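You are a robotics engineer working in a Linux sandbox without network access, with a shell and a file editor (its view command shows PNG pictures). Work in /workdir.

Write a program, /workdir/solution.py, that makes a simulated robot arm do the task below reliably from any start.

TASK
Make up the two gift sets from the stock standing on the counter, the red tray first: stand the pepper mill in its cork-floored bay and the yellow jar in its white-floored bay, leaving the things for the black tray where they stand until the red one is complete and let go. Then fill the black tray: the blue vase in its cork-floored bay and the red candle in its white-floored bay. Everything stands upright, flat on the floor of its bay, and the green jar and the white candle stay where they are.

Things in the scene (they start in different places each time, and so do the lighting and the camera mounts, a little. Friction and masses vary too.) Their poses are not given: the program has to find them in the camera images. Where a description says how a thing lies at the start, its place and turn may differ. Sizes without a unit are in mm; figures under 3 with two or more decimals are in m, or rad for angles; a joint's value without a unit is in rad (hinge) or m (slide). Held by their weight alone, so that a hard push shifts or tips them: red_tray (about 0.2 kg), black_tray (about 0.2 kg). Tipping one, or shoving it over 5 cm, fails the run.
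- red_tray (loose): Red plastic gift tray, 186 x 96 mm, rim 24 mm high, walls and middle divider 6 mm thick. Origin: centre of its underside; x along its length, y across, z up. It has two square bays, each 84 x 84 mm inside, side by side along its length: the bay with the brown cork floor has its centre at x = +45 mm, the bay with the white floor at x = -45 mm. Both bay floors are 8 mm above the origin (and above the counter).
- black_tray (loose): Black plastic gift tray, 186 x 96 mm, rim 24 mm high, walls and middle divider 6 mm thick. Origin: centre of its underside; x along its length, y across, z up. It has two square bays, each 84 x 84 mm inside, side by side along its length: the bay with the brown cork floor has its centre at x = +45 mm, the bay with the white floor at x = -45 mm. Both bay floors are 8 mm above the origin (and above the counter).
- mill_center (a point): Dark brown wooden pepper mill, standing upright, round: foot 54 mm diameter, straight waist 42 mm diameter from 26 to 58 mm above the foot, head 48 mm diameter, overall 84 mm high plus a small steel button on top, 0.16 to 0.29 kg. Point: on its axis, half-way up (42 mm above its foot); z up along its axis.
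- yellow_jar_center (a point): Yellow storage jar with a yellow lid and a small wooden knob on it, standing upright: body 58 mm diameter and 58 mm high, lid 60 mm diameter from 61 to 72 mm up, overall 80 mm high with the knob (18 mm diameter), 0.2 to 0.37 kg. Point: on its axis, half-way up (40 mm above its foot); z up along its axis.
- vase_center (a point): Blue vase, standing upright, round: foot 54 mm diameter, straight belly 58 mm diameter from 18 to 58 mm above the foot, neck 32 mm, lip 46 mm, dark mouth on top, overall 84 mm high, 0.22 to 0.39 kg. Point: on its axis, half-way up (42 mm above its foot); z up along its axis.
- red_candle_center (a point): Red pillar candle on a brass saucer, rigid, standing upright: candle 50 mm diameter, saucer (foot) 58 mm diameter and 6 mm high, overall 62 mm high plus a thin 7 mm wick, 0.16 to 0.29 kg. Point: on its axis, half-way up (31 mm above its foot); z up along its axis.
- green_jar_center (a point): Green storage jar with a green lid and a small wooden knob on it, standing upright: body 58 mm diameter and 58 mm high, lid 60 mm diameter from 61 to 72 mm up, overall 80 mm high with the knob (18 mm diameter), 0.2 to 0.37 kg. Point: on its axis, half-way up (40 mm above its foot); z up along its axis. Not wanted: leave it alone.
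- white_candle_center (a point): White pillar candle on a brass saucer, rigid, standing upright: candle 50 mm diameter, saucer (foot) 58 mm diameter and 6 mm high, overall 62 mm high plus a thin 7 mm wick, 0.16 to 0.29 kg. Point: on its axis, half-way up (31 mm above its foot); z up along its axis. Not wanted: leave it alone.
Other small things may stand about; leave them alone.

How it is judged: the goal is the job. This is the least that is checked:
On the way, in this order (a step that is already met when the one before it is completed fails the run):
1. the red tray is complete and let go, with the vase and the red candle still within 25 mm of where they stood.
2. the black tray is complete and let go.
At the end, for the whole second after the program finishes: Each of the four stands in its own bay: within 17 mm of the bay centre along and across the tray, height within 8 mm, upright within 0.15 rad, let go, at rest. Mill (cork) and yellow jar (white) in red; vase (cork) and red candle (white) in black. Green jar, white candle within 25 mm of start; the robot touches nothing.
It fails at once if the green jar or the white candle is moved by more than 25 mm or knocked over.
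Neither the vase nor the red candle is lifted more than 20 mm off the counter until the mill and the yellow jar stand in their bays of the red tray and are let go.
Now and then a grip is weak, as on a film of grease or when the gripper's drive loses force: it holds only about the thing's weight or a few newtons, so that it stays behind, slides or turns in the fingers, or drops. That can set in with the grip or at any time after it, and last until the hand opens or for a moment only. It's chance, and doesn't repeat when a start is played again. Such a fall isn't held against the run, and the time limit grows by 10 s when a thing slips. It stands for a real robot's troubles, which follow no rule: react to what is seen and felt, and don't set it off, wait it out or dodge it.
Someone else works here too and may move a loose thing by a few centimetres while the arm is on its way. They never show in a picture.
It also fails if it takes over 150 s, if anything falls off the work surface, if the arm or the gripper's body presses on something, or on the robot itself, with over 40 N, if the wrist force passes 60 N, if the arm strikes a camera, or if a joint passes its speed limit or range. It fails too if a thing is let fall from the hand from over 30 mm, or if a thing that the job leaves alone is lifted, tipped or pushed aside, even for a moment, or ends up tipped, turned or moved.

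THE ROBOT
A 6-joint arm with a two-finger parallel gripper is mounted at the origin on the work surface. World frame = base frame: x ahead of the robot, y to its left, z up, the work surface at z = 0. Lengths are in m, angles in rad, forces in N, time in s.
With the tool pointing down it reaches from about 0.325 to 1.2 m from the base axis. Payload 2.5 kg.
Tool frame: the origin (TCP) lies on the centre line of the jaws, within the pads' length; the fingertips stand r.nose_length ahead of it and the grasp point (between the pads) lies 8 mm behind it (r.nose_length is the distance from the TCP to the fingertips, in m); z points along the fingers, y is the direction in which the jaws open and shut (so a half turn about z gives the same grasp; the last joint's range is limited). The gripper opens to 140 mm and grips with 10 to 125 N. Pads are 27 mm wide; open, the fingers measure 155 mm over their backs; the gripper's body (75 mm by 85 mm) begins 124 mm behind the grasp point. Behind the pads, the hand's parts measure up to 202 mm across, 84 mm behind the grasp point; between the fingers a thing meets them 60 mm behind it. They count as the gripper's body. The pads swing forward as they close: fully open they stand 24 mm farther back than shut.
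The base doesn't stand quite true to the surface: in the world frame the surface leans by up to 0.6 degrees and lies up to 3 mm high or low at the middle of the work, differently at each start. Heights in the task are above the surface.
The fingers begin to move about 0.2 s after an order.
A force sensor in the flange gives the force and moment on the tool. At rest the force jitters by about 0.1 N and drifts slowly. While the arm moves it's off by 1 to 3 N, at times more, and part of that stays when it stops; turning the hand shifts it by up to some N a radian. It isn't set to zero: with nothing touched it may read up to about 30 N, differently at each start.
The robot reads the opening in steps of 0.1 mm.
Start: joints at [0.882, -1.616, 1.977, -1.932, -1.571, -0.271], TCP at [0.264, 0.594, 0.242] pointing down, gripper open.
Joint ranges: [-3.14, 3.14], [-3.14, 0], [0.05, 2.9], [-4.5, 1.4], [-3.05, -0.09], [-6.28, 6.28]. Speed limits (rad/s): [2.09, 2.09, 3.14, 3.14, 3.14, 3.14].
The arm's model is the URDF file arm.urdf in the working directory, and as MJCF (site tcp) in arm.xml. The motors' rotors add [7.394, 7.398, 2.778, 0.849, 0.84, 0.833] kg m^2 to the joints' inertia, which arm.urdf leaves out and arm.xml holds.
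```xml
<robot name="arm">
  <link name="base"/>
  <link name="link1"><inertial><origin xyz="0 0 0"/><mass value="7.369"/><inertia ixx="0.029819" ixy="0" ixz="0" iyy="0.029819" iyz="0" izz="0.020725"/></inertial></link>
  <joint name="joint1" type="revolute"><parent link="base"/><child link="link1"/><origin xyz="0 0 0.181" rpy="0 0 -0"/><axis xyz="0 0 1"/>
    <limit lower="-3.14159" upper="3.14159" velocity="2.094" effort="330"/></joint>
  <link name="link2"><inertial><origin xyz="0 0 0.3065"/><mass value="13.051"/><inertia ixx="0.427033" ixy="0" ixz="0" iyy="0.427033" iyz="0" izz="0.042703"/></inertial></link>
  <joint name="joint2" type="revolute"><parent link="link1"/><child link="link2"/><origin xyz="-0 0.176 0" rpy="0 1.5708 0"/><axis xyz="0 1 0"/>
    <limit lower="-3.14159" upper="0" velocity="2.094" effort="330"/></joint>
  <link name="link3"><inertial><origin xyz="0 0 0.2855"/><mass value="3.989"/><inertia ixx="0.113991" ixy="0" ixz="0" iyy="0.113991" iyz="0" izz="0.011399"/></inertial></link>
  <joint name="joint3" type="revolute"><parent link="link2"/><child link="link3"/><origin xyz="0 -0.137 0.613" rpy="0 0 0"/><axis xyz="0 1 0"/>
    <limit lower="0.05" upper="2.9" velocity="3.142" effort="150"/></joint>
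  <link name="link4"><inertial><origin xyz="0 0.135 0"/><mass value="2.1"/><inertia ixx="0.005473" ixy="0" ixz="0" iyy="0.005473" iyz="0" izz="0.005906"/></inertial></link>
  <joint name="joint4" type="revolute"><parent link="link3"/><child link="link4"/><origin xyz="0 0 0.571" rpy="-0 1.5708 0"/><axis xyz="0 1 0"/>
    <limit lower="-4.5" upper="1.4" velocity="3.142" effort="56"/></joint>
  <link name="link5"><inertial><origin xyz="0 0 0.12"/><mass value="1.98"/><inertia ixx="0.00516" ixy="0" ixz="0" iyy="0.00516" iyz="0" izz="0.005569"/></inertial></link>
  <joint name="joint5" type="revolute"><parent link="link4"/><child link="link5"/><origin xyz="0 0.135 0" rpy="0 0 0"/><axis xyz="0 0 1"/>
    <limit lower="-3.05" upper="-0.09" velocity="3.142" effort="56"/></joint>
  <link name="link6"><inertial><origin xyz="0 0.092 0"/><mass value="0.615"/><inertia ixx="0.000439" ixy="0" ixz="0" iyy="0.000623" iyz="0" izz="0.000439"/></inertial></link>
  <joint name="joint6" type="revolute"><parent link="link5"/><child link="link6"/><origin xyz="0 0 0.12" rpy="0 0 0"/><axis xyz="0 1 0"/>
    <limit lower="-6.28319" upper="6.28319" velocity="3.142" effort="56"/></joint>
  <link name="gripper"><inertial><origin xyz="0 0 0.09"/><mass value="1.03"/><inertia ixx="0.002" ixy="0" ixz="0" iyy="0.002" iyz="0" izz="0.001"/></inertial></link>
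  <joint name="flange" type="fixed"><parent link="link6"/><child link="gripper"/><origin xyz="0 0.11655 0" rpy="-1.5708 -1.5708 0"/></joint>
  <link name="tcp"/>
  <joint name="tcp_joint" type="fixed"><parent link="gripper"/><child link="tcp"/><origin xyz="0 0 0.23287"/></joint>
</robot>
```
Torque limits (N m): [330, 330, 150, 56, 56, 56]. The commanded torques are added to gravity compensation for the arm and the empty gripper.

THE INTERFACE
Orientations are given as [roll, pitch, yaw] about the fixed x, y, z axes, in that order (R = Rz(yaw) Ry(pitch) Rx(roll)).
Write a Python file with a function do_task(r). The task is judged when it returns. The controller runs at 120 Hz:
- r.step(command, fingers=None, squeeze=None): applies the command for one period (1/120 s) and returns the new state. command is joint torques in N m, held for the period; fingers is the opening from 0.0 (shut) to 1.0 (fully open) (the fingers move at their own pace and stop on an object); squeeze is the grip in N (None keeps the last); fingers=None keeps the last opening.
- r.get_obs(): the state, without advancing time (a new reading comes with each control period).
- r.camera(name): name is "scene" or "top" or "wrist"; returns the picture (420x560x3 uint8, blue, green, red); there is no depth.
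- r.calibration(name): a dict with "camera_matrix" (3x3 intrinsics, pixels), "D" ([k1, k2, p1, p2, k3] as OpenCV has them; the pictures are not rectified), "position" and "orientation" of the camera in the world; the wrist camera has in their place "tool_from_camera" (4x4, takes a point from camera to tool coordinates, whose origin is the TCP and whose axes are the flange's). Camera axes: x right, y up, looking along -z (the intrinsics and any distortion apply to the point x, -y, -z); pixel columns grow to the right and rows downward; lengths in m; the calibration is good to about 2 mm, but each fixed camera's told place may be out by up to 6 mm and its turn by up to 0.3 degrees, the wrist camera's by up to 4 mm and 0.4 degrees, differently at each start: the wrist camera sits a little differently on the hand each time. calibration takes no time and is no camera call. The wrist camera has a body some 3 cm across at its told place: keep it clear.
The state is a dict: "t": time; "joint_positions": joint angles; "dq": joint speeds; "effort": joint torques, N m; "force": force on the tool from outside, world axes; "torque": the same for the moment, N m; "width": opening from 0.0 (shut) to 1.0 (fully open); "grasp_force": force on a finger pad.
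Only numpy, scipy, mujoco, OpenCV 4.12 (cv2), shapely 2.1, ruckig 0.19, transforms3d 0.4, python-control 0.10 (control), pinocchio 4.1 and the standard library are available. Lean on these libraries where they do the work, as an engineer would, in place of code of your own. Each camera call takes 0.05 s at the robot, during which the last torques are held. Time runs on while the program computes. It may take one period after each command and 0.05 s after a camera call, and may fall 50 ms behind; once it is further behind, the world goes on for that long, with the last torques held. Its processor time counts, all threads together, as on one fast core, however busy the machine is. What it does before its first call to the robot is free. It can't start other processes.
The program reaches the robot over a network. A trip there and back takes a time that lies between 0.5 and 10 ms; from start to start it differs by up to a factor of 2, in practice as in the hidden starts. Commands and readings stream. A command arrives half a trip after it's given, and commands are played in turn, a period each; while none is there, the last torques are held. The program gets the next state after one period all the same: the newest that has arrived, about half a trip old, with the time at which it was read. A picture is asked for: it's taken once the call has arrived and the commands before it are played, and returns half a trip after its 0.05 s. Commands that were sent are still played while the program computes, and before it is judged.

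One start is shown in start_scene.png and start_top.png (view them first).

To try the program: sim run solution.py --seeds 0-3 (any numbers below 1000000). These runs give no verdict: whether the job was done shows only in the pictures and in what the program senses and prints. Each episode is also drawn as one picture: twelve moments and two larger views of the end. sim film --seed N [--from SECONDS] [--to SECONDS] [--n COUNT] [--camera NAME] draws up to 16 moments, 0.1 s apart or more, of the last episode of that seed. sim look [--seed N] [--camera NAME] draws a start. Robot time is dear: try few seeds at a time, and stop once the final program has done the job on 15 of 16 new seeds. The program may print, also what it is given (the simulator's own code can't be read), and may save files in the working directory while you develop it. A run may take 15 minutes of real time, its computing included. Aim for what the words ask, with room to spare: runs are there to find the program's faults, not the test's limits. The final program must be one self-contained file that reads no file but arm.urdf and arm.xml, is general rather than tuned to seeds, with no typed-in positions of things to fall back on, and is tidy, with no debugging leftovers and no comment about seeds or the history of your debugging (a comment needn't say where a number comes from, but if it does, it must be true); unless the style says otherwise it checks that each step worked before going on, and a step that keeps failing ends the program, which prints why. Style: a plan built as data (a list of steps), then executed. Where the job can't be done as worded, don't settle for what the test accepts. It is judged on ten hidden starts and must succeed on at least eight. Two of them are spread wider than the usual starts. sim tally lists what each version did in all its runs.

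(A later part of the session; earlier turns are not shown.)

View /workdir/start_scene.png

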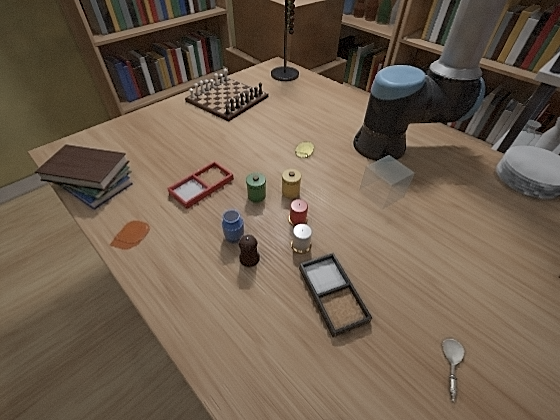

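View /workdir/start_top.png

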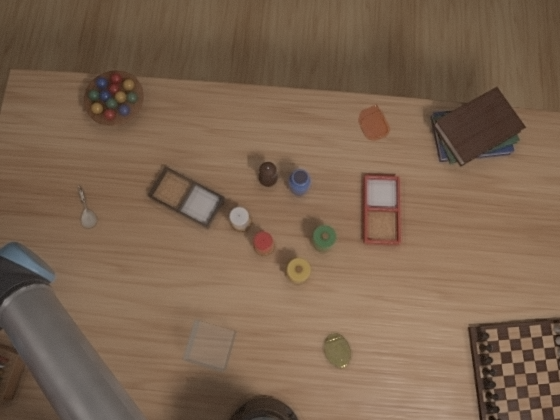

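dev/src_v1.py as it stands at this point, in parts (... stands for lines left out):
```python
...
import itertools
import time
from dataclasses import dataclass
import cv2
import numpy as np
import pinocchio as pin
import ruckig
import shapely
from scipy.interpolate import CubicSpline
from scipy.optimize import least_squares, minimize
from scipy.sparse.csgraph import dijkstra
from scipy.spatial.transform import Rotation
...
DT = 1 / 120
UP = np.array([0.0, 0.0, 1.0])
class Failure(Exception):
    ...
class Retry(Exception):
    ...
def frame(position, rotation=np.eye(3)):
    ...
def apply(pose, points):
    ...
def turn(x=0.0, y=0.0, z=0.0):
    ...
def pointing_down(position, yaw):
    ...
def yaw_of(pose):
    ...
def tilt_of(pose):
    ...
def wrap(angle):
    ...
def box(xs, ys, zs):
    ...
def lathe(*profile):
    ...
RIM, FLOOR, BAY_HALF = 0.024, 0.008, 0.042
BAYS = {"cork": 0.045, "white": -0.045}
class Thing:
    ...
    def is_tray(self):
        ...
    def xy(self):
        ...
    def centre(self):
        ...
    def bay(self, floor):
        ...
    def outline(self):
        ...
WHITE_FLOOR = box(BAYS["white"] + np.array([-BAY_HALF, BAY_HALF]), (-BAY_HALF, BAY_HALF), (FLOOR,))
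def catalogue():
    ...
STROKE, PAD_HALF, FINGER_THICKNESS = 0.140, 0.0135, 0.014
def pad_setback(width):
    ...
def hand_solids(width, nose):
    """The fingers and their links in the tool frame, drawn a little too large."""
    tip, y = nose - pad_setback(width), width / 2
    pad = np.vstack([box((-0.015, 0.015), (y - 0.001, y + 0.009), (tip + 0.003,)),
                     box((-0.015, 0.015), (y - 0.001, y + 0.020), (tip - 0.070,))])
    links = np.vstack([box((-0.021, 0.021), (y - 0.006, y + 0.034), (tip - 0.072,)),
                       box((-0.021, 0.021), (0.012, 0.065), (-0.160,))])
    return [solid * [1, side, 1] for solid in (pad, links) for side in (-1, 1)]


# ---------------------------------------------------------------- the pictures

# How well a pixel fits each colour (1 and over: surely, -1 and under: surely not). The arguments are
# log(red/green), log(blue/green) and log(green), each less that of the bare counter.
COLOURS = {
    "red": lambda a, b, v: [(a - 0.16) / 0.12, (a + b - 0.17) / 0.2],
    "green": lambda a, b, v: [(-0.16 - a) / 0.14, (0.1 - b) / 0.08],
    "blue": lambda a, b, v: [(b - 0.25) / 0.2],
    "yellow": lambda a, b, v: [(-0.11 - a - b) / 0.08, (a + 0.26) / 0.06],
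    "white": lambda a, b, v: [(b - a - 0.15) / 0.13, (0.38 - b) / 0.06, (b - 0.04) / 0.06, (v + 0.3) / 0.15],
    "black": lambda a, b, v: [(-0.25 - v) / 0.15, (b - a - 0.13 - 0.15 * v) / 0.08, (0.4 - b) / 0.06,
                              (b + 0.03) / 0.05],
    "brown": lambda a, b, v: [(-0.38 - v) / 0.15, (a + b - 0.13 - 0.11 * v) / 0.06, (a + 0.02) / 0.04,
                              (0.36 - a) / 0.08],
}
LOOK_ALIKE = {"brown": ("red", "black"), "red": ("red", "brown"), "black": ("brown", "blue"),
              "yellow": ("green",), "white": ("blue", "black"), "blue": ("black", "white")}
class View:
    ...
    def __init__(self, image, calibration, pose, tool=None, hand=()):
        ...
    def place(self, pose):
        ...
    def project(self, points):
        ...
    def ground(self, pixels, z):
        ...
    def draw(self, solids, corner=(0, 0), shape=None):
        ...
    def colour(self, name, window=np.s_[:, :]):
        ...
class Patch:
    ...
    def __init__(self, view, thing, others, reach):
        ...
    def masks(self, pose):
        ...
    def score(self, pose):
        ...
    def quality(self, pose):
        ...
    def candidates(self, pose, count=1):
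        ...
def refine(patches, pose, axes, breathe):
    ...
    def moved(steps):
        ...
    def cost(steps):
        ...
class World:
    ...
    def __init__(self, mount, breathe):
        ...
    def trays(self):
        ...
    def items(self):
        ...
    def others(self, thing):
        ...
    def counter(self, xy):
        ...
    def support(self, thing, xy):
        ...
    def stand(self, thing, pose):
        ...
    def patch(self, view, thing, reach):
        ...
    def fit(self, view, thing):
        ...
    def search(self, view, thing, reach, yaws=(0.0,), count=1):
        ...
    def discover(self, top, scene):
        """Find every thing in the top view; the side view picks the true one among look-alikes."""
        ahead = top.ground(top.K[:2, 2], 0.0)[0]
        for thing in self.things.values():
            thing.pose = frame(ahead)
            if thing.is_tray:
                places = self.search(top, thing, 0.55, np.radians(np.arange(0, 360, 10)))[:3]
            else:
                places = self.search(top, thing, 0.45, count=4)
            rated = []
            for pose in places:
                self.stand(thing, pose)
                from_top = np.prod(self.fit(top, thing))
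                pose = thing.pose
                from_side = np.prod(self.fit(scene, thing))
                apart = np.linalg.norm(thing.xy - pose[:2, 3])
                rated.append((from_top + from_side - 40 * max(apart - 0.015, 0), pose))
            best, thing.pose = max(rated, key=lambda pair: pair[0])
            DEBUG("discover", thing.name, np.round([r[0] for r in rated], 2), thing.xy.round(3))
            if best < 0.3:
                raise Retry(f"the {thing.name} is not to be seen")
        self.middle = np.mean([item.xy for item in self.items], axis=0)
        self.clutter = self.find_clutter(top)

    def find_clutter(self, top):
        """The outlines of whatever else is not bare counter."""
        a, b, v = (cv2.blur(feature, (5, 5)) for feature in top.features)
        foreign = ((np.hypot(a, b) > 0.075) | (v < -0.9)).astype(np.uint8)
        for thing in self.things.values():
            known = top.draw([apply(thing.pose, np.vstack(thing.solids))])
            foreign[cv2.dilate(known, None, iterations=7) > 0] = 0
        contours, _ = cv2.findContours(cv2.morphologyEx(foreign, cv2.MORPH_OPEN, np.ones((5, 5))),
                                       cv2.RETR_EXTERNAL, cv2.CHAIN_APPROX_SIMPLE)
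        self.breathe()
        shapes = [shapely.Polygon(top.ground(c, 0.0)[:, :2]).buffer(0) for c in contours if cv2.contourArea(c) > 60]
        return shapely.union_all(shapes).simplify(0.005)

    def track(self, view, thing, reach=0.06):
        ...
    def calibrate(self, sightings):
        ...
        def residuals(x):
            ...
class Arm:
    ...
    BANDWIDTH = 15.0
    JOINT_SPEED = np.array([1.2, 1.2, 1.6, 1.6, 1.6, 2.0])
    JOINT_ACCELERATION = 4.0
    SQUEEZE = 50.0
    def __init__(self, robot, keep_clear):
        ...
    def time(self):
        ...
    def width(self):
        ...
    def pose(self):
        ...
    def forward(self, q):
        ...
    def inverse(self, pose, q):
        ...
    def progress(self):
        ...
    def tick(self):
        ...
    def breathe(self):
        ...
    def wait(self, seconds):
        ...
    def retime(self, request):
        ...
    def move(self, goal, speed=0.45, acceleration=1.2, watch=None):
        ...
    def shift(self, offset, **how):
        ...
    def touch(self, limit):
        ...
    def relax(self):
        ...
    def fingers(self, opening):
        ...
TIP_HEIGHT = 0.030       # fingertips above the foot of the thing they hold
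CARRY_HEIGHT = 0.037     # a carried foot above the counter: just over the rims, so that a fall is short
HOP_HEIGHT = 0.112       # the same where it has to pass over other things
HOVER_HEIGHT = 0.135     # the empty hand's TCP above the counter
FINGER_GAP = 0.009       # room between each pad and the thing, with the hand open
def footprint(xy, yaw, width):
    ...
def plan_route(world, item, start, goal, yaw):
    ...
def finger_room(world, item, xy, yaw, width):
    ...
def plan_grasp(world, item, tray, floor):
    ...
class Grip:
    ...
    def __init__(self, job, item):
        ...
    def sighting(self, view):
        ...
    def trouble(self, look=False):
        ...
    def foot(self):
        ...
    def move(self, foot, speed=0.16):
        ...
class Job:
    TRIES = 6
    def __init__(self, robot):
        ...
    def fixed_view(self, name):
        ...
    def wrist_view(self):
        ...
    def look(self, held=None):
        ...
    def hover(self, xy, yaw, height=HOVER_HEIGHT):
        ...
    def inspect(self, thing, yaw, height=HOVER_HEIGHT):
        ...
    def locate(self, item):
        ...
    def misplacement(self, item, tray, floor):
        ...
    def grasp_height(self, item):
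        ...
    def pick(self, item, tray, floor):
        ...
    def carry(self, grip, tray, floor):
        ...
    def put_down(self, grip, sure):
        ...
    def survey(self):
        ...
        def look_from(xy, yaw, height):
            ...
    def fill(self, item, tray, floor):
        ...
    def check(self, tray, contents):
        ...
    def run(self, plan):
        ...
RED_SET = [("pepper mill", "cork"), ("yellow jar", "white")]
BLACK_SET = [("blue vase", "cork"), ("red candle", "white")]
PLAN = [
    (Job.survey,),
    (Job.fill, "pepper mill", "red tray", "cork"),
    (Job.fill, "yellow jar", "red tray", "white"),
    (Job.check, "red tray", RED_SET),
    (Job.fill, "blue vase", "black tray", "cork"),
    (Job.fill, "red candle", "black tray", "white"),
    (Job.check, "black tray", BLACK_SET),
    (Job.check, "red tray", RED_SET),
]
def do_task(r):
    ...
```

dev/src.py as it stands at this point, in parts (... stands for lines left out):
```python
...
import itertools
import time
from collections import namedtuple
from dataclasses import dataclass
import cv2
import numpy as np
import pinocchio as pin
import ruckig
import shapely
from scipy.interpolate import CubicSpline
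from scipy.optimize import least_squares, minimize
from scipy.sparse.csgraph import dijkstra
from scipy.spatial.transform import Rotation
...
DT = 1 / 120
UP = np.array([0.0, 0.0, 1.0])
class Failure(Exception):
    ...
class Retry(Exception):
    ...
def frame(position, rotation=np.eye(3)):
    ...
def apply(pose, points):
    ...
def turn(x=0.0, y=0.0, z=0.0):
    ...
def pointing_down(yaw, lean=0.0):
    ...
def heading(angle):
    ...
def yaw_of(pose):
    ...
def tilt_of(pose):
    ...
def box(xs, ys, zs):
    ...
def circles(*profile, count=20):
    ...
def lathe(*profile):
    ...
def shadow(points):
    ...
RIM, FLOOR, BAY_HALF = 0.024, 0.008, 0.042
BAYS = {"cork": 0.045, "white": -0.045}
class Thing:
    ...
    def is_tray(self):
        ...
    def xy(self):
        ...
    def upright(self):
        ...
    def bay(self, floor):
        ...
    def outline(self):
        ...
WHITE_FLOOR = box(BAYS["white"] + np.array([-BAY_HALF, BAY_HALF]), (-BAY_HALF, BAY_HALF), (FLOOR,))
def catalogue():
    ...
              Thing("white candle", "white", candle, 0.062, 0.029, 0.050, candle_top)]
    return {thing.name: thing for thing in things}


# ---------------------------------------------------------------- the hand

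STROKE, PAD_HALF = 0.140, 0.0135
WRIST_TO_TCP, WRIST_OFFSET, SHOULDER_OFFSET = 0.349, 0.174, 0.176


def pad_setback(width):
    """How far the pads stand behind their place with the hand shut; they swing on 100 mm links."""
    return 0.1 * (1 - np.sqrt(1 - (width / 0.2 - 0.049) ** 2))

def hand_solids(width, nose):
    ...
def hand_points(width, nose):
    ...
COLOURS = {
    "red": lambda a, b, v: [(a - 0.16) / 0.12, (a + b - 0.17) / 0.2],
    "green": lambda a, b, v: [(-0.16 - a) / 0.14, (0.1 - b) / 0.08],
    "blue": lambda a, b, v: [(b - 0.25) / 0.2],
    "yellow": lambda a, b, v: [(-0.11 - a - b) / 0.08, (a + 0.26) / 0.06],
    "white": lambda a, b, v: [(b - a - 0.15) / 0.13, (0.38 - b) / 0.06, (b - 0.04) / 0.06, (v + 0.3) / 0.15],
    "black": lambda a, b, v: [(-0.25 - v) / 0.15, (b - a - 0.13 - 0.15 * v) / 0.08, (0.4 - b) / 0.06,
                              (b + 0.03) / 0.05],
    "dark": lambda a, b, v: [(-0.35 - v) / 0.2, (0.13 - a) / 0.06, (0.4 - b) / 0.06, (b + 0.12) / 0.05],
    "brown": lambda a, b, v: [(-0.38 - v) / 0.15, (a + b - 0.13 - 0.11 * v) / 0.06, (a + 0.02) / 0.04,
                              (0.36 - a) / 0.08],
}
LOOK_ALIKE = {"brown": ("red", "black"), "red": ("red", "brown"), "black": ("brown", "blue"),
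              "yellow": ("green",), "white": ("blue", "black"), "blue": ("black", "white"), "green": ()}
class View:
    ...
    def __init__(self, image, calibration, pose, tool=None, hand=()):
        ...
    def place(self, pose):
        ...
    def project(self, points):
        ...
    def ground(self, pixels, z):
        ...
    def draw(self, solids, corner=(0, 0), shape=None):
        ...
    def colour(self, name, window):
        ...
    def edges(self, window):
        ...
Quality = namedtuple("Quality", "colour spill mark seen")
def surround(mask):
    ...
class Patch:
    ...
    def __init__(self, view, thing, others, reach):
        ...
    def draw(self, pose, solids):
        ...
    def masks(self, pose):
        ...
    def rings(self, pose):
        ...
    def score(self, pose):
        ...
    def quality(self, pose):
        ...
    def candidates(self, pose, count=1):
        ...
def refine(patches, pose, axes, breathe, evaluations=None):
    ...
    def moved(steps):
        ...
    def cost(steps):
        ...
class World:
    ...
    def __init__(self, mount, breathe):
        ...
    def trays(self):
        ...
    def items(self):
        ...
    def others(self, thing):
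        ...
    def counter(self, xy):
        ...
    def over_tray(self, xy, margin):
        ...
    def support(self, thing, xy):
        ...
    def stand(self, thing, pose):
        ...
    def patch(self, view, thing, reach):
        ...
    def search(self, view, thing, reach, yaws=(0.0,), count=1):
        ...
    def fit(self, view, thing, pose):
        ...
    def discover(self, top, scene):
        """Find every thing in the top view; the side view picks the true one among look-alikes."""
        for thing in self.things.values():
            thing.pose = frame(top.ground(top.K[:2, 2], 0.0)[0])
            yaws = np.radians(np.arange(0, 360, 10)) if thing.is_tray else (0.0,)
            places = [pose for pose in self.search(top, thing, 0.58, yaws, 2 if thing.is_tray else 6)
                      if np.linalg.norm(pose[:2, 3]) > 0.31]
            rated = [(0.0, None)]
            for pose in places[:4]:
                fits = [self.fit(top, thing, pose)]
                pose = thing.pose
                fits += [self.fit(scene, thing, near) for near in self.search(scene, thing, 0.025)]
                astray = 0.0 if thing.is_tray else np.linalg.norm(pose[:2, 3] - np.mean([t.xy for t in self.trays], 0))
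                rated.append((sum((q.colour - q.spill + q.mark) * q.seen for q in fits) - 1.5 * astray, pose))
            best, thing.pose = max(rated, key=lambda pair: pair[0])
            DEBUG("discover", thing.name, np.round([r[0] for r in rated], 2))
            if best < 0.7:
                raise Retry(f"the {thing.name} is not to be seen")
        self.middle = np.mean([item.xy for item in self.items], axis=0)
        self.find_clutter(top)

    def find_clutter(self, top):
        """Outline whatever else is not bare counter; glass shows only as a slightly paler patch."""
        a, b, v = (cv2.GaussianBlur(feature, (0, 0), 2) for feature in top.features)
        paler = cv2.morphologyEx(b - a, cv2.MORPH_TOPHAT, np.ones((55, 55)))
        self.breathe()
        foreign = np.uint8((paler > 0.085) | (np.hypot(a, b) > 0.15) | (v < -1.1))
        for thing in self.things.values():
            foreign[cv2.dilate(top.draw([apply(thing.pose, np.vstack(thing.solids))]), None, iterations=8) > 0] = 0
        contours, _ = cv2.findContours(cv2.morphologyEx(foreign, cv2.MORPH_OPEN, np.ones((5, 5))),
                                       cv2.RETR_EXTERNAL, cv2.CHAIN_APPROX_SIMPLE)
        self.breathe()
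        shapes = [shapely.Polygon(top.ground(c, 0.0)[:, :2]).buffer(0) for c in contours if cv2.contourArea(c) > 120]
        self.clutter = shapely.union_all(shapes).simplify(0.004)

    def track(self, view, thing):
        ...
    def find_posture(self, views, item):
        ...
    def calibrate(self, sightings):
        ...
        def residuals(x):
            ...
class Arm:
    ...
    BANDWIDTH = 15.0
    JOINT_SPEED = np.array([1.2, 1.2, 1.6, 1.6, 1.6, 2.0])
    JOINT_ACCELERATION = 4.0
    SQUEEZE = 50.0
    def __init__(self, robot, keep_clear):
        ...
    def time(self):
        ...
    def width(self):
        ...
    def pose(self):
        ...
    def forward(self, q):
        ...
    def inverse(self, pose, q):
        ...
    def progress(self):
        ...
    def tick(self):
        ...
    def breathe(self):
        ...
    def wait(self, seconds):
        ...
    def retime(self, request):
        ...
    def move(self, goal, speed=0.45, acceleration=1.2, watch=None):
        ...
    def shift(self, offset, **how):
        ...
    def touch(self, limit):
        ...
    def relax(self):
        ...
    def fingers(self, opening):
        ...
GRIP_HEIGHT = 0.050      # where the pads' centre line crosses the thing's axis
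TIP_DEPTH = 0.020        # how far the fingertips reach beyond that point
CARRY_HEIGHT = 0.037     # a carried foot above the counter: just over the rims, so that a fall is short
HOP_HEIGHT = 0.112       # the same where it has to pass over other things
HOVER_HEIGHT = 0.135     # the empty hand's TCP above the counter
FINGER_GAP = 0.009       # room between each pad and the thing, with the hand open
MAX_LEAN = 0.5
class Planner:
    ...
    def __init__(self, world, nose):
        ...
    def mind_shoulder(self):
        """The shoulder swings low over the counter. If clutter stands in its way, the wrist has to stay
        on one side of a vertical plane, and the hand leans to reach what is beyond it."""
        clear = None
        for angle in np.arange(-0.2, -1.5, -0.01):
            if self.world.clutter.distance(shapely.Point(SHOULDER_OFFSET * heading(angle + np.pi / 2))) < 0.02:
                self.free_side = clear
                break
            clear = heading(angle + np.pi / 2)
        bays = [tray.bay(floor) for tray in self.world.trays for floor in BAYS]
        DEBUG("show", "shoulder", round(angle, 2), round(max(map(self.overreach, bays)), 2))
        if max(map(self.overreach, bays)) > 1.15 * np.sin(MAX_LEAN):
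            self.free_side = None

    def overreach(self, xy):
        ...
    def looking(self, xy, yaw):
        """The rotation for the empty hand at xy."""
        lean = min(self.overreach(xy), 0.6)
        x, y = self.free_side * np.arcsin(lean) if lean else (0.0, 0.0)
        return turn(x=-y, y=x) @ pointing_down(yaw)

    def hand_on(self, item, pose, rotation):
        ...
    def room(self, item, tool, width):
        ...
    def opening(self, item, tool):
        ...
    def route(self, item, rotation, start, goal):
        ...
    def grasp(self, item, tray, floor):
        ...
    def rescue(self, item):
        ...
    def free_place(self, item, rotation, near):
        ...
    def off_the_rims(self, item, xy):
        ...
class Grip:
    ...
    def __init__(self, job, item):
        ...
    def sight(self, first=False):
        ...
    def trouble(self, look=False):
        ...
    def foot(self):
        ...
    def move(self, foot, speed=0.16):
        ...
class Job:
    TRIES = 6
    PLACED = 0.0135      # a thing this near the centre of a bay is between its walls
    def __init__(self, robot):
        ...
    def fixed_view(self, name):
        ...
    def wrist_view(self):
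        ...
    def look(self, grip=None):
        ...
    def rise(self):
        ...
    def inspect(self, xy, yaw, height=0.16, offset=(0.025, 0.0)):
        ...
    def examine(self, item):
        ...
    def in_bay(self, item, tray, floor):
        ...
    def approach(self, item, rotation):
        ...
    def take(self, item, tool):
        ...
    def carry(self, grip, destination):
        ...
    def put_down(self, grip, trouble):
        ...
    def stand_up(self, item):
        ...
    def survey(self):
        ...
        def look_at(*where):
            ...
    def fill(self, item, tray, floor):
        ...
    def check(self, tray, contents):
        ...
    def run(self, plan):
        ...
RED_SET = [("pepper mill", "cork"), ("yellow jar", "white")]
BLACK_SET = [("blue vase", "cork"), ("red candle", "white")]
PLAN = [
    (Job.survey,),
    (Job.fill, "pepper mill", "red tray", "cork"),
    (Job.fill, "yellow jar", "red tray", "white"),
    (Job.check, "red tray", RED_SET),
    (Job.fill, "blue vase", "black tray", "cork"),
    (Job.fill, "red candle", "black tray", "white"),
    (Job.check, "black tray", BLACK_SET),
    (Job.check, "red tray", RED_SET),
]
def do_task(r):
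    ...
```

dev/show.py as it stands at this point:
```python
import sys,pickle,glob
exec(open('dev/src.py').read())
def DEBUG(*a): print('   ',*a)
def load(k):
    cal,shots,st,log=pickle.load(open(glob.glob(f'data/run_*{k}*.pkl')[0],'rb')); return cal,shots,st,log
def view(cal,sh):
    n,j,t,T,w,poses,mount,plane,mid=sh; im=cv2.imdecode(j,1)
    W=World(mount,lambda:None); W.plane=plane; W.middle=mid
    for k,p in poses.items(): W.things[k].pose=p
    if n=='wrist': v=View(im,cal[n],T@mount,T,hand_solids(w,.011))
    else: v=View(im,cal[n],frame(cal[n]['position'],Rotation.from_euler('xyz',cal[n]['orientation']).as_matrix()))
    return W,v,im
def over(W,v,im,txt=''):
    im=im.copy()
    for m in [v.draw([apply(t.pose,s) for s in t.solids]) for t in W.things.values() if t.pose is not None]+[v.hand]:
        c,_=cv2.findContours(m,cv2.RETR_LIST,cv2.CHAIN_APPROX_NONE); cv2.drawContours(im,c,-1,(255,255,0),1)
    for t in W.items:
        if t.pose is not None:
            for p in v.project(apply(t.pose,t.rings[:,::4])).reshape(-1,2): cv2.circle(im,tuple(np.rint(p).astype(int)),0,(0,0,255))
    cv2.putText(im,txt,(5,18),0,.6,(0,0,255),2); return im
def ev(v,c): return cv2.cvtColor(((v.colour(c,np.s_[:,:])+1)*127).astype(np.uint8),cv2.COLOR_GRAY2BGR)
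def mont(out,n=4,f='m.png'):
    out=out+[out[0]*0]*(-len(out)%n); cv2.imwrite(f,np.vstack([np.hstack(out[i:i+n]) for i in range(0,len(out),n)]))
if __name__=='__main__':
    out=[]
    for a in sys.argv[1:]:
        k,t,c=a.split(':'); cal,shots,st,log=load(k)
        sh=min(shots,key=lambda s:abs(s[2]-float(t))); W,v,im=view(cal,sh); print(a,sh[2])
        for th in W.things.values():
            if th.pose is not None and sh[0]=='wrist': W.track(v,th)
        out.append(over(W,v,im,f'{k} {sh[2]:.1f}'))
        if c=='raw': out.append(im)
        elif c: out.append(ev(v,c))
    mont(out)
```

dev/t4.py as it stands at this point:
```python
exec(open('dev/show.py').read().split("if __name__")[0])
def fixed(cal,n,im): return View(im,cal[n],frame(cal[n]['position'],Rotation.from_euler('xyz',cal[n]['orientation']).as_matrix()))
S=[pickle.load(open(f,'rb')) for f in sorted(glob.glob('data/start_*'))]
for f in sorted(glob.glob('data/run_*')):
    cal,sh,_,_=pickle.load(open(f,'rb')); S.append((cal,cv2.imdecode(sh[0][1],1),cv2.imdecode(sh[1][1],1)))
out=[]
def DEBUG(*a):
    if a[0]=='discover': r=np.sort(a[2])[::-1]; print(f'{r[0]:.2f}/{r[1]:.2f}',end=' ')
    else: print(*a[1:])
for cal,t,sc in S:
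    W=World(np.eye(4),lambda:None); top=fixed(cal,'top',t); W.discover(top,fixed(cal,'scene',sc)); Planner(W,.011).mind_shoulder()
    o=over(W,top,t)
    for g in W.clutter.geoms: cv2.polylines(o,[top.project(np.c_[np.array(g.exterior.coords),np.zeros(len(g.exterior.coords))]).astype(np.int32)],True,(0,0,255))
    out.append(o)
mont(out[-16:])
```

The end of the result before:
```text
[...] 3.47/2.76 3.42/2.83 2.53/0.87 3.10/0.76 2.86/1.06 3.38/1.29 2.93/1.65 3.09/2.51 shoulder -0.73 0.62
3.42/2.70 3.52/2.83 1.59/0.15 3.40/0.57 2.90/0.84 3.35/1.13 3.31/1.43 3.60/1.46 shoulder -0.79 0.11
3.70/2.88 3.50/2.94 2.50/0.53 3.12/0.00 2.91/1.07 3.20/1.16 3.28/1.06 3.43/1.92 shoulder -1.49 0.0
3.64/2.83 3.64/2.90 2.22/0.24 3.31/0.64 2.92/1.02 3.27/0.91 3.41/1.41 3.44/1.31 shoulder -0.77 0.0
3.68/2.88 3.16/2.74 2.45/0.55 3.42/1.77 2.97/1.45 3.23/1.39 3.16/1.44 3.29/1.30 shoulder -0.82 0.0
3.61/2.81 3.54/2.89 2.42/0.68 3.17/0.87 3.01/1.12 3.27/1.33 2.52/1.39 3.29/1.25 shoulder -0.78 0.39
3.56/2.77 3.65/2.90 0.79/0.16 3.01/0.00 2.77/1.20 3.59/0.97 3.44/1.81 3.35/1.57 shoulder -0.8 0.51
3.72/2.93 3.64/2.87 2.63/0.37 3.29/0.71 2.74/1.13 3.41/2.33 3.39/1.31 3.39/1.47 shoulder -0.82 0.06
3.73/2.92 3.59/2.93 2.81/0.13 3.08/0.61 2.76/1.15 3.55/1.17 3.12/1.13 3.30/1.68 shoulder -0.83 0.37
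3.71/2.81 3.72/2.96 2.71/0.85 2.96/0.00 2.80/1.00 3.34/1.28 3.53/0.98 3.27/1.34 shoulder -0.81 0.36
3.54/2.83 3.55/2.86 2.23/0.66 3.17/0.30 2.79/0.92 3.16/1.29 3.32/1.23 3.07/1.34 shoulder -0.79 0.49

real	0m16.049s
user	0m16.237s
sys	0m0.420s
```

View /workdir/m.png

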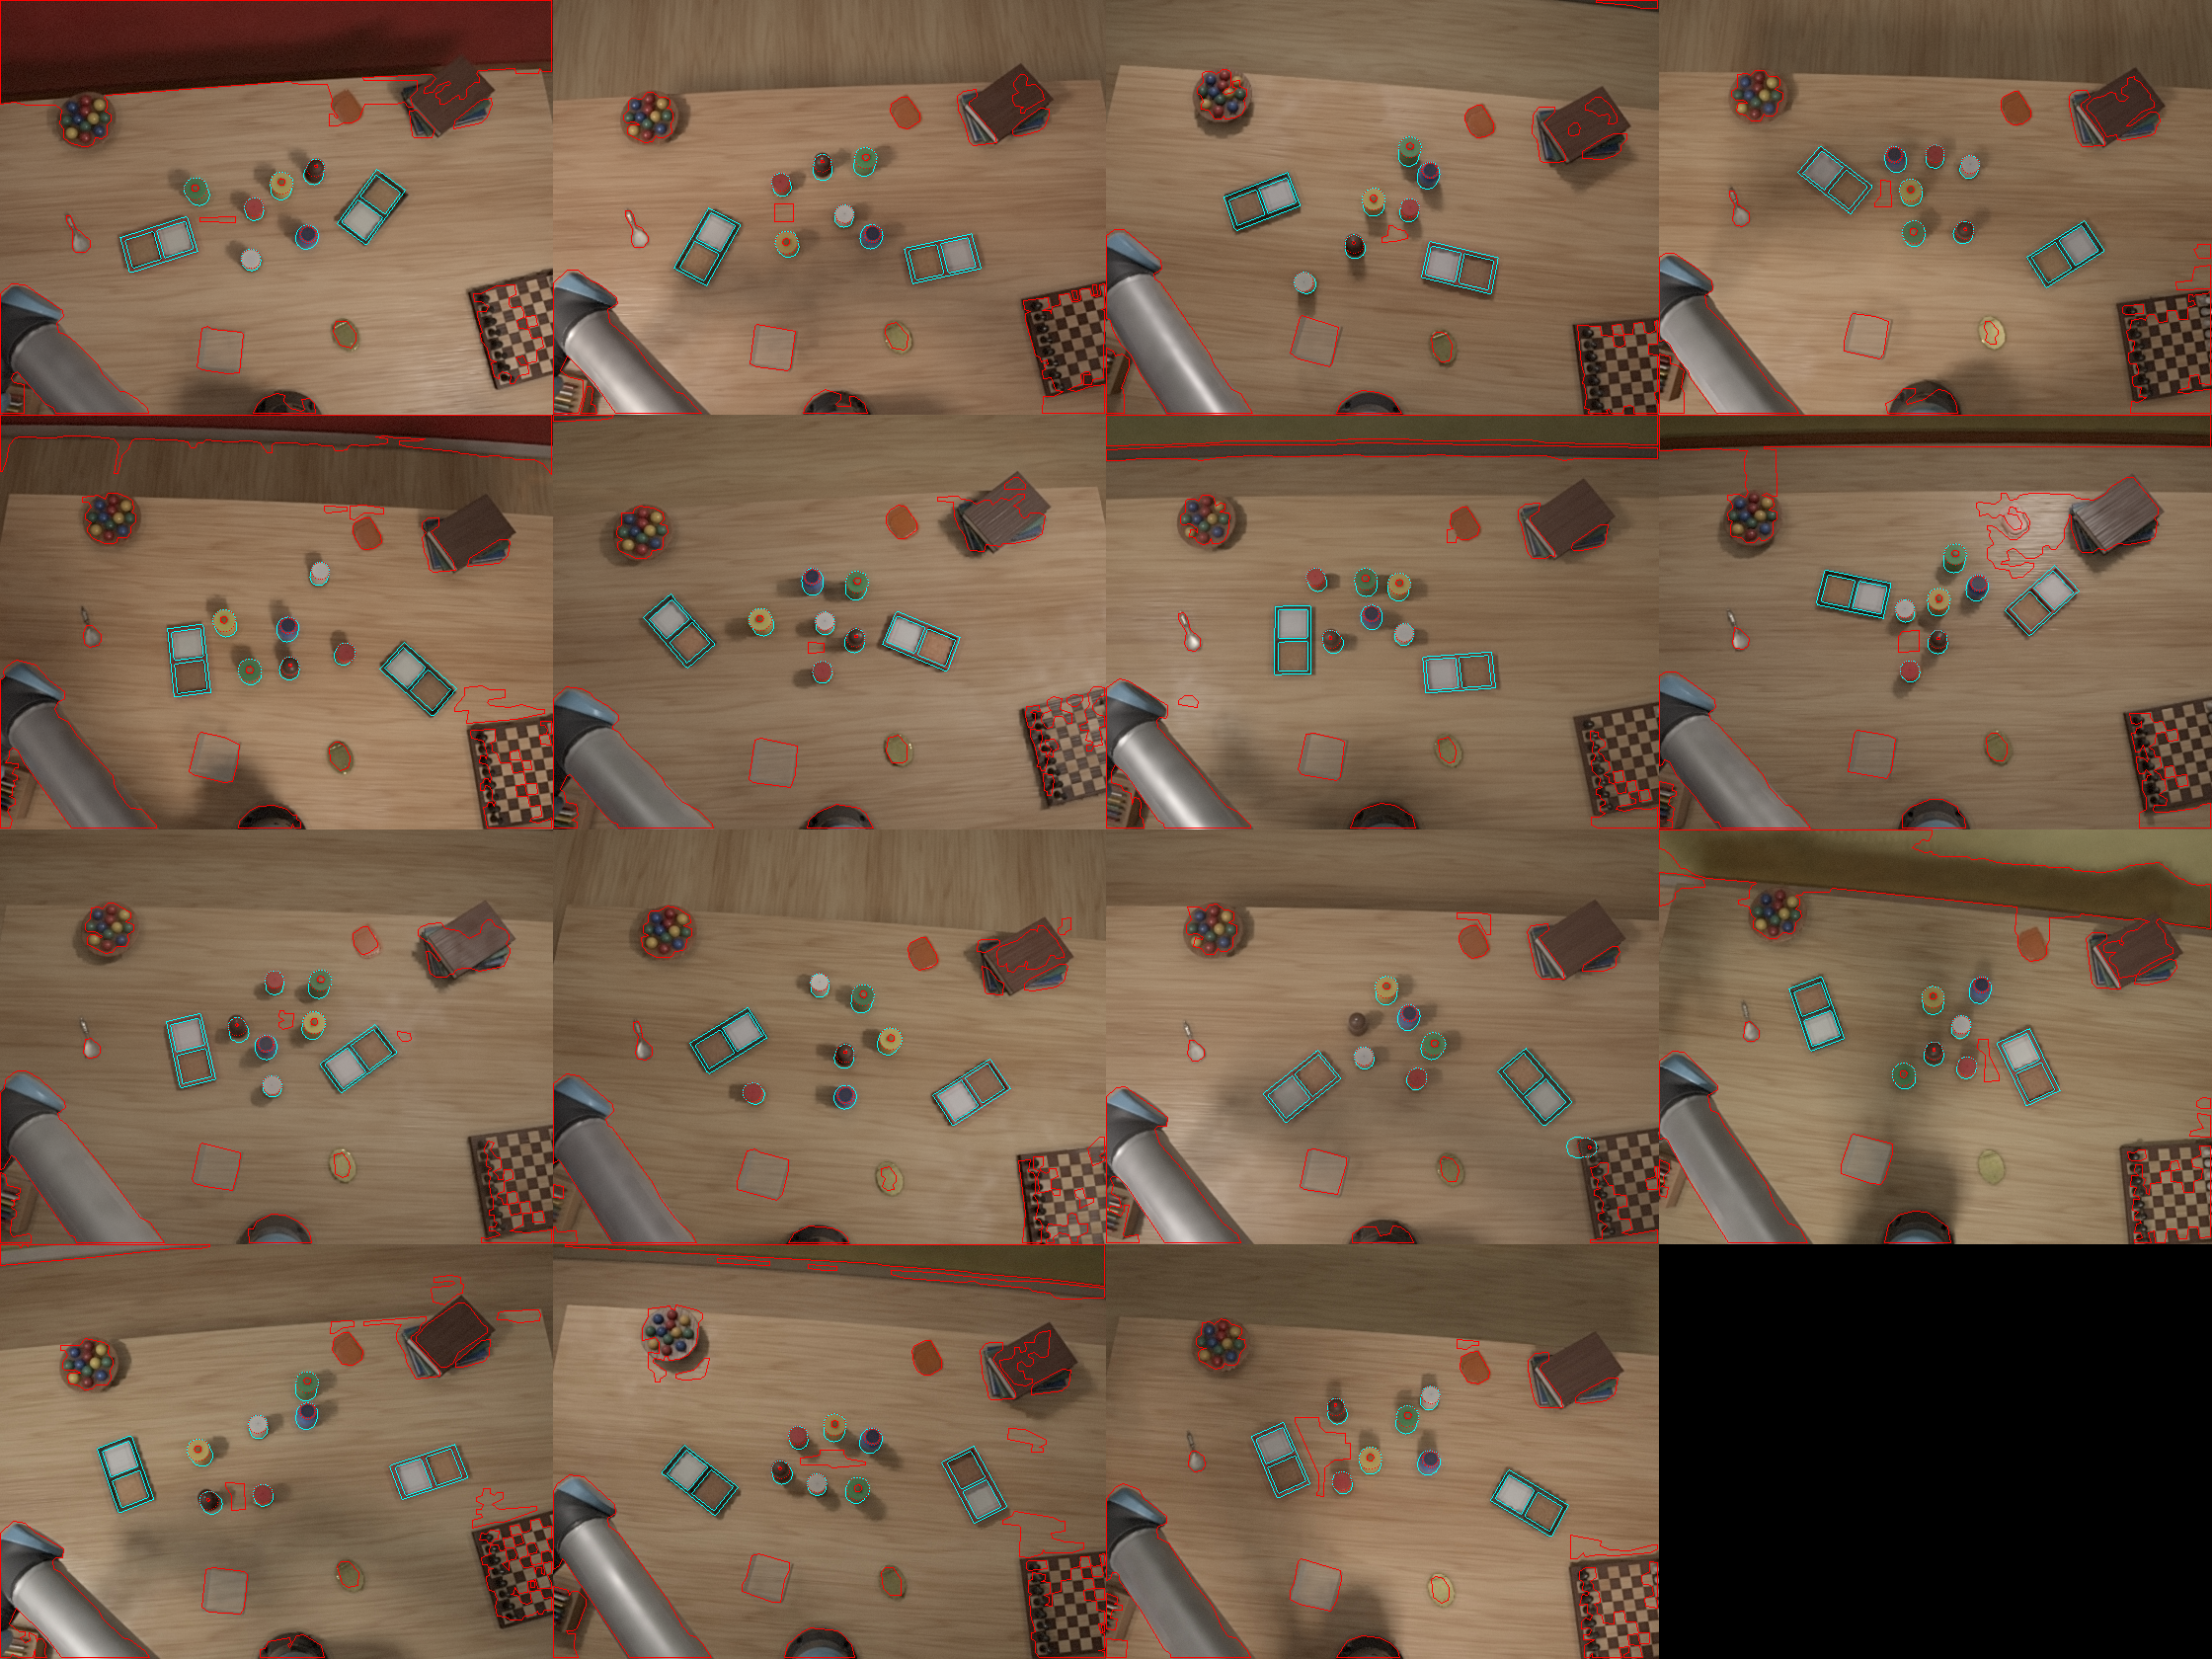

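```bash
cd /workdir; python3 - <<'EOF'
exec(open('dev/ed.py').read())
between('    "brown": lambda','}\nLOOK','''    "brown": lambda a, b, v: [(-0.28 - v) / 0.2, (a + b - 0.06 - 0.06 * v) / 0.08, (a + 0.07) / 0.05,
                              (0.45 - a) / 0.08],
''')
rep('''            places = [pose for pose in self.search(top, thing, 0.58, yaws, 2 if thing.is_tray else 6)
                      if np.linalg.norm(pose[:2, 3]) > 0.31]
''','''            places = [pose for pose in self.search(top, thing, 0.58, yaws, 2 if thing.is_tray else 16)
                      if np.linalg.norm(pose[:2, 3]) > 0.31 and astray(thing, pose) < 0.5]
''')
rep('''                astray = 0.0 if thing.is_tray else np.linalg.norm(pose[:2, 3] - np.mean([t.xy for t in self.trays], 0))
''','')
rep("rated.append((sum((q.colour - q.spill + q.mark) * q.seen for q in fits) - 1.5 * astray, pose))","rating = sum((q.colour - q.spill + q.mark) * q.seen for q in fits)\n                rated.append((rating - 1.5 * astray(thing, pose), pose))")
rep('''among look-alikes."""
''','''among look-alikes."""
        def astray(thing, pose):
            """The stock stands about the trays, so a far-off match is a worse one."""
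            return 0.0 if thing.is_tray else np.linalg.norm(pose[:2, 3] - np.mean([t.xy for t in self.trays], axis=0))

''')
rep("MORPH_TOPHAT, np.ones((55, 55)))","MORPH_TOPHAT, np.ones((55, 55)))\n        sharp = sum(np.hypot(cv2.Sobel(f, -1, 1, 0), cv2.Sobel(f, -1, 0, 1)) for f in (b - a, v / 3)) > 0.11")
rep("cv2.morphologyEx(b - a,","cv2.morphologyEx(np.maximum(b - a, -0.03),")
rep("cv2.CHAIN_APPROX_SIMPLE","cv2.CHAIN_APPROX_NONE")
rep(".buffer(0) for c in contours if cv2.contourArea(c) > 120]",".buffer(0) for c in contours\n                  if cv2.contourArea(c) > 120 and sharp[c[:, 0, 1], c[:, 0, 0]].mean() > 0.4]")
rep('''            if self.world.clutter.distance(shapely.Point(SHOULDER_OFFSET * heading(angle + np.pi / 2))) < 0.02:''','''            underside = shapely.LineString(np.outer(SHOULDER_SPAN, heading(angle + np.pi / 2)))
            if self.world.clutter.distance(underside) < 0.016:''')
rep("WRIST_TO_TCP, WRIST_OFFSET, SHOULDER_OFFSET = 0.349, 0.174, 0.176","WRIST_TO_TCP, WRIST_OFFSET = 0.349, 0.174\nSHOULDER_SPAN = (0.17, 0.21)     # the shoulder hangs lowest between these distances from the base axis")
rep("1.15 * np.sin(MAX_LEAN)","1.3 * np.sin(MAX_LEAN)")
rep("lean = min(self.overreach(xy), 0.6)","lean = min(self.overreach(xy), 0.62)")
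save()
EOF
python3 dev/t4.py; cp m.png m2.png
cat > dev/t6.py <<'EOF'
exec(open('dev/show.py').read().split("if __name__")[0])
import collections
Q=collections.defaultdict(list); last={}
def DEBUG(*a):
    if a[0]=='track': last[a[1]]=a[2:]
out=[]
for k in sys.argv[1:]:
    cal,shots,st,log=load(k); held=[l[0] for l in log if l[1]=='held']
    for sh in shots[2:]:
        if held and min(abs(np.array(held)-sh[2]-.08))<.1: continue
        W,v,im=view(cal,sh); bad=[]
        for th in W.things.values():
            last.pop(th.name,None)
            if th.pose[2,3]>0.025 or not th.upright: continue
            ok=W.track(v,th)
            if th.name in last:
                q=last[th.name][0]
                if ok: Q[th.name].append(q)
                elif q[3]>.75: print(k,round(sh[2],1),th.name,*last[th.name]); bad.append(th.name)
        if bad: out.append(over(W,v,im,f'{k} {sh[2]:.1f} {bad}'))
for k,q in Q.items(): print(k,len(q),np.percentile(q,[0,10,50,100],axis=0).T.round(2).tolist())
if out: mont(out[:16])
EOF
python3 dev/t6.py 9194 9196 9201
```

View /workdir/m.png

```text
3.63/2.84 3.50/3.01 2.38/1.60 2.96/1.55 2.52/1.63 2.68/1.27 3.23/1.16 3.31/2.18 shoulder -0.7 0.09
3.59/2.81 3.67/2.94 2.53/1.45 3.28/0.40 2.78/2.25 3.23/1.30 3.18/1.22 3.51/1.93 shoulder -0.76 0.36
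3.77/2.92 3.70/3.00 3.17/1.36 3.29/1.45 2.76/1.17 3.34/1.36 3.13/1.33 3.15/2.53 shoulder -0.71 0.25
3.59/2.82 3.64/2.84 2.76/1.65 3.30/2.05 2.78/1.64 3.28/1.21 3.33/1.32 3.30/1.39 shoulder -0.71 0.54
3.47/2.76 3.42/2.83 2.82/1.30 3.10/1.82 2.86/1.47 3.38/1.29 2.93/1.65 3.09/2.51 shoulder -0.66 0.74
3.42/2.70 3.52/2.83 2.17/0.71 3.40/1.52 2.90/0.91 3.35/1.13 3.31/1.43 3.60/2.09 shoulder -0.7 0.25
3.70/2.88 3.50/2.94 2.77/1.62 3.12/0.70 2.91/1.56 3.20/1.16 3.28/1.06 3.43/1.92 shoulder -0.72 0.21
3.64/2.83 3.64/2.90 2.57/1.60 3.31/1.87 2.92/1.35 3.27/1.16 3.41/1.41 3.44/2.16 shoulder -0.69 0.07
3.68/2.88 3.16/2.74 2.49/2.00 3.42/1.77 2.97/0.80 3.23/1.39 3.16/1.44 3.29/1.54 shoulder -0.71 0.04
3.61/2.81 3.54/2.89 2.51/1.06 3.17/1.58 3.01/1.59 3.27/1.33 2.52/1.39 3.29/2.34 shoulder -0.68 0.58
3.56/2.77 3.65/2.90 2.45/1.35 3.01/1.76 2.77/1.61 3.59/0.97 3.44/1.81 3.35/1.61 shoulder -0.69 0.7
3.72/2.93 3.64/2.87 2.77/1.74 3.29/0.72 2.74/1.85 3.41/2.33 3.39/1.31 3.39/2.64 shoulder -0.71 0.23
3.73/2.92 3.59/2.93 2.97/1.66 3.08/1.48 2.76/1.72 3.55/1.17 3.12/1.13 3.30/1.68 shoulder -0.72 0.58
3.71/2.81 3.72/2.96 2.95/1.83 2.96/0.78 2.80/1.57 3.34/1.28 3.53/0.98 3.27/2.01 shoulder -0.71 0.54
3.54/2.83 3.55/2.86 2.50/1.46 3.17/1.64 2.79/1.34 3.16/1.29 3.32/1.23 3.07/1.53 shoulder -0.69 0.67
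9194 54.4 pepper mill [0.96 0.92 0.26 1.  ] [-11.2  -9.5  -0. ]
9194 66.0 pepper mill [0.97 0.9  0.29 1.  ] [-10.8  -9.4  -0. ]
9194 77.6 pepper mill [0.98 0.91 0.26 1.  ] [-10.9  -9.2  -0. ]
9196 32.8 pepper mill [0.96 0.38 0.22 0.88] [24.3 40.4 -0. ]
9196 33.2 pepper mill [0.96 0.38 0.22 0.88] [ 1.6 -2.   0. ]
9196 36.1 pepper mill [0.92 0.21 0.32 1.  ] [-9.9 18.9 -0. ]
9196 36.4 pepper mill [0.92 0.24 0.31 1.  ] [-2.5  1.9 -0. ]
9196 39.5 pepper mill [0.88 0.29 0.33 1.  ] [-1.9 -2.9  0. ]
9196 40.4 pepper mill [0.89 0.29 0.35 1.  ] [ -7.4 -12.3   0. ]
black tray 10 [[0.85, 0.9, 0.92, 0.96], [0.02, 0.03, 0.07, 0.16], [0.27, 0.29, 0.91, 0.98], [0.66, 0.66, 0.88, 1.0]]
pepper mill 54 [[0.81, 0.88, 0.94, 0.98], [0.0, 0.0, 0.77, 0.95], [0.38, 0.49, 0.58, 0.75], [0.77, 1.0, 1.0, 1.0]]
yellow jar 45 [[0.9, 0.91, 0.92, 0.95], [0.0, 0.0, 0.0, 0.01], [0.67, 0.72, 0.78, 0.88], [0.81, 0.88, 1.0, 1.0]]
blue vase 13 [[0.96, 0.97, 0.98, 1.0], [0.0, 0.0, 0.0, 0.0], [0.59, 0.61, 0.77, 0.82], [0.88, 0.92, 1.0, 1.0]]
red candle 31 [[0.97, 0.97, 0.99, 1.0], [0.0, 0.0, 0.0, 0.0], [0.73, 0.74, 0.84, 0.9], [0.76, 0.78, 1.0, 1.0]]
white candle 8 [[0.87, 0.9, 0.94, 0.97], [0.0, 0.0, 0.0, 0.0], [0.6, 0.64, 0.7, 0.83], [0.84, 0.95, 1.0, 1.0]]
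green jar 4 [[0.91, 0.91, 0.91, 0.92], [0.0, 0.0, 0.0, 0.0], [0.78, 0.8, 0.87, 0.89], [0.77, 0.84, 1.0, 1.0]]
red tray 51 [[0.71, 0.85, 0.96, 0.99], [0.0, 0.0, 0.0, 0.01], [0.01, 0.01, 0.09, 0.96], [0.37, 0.5, 0.87, 1.0]]
```

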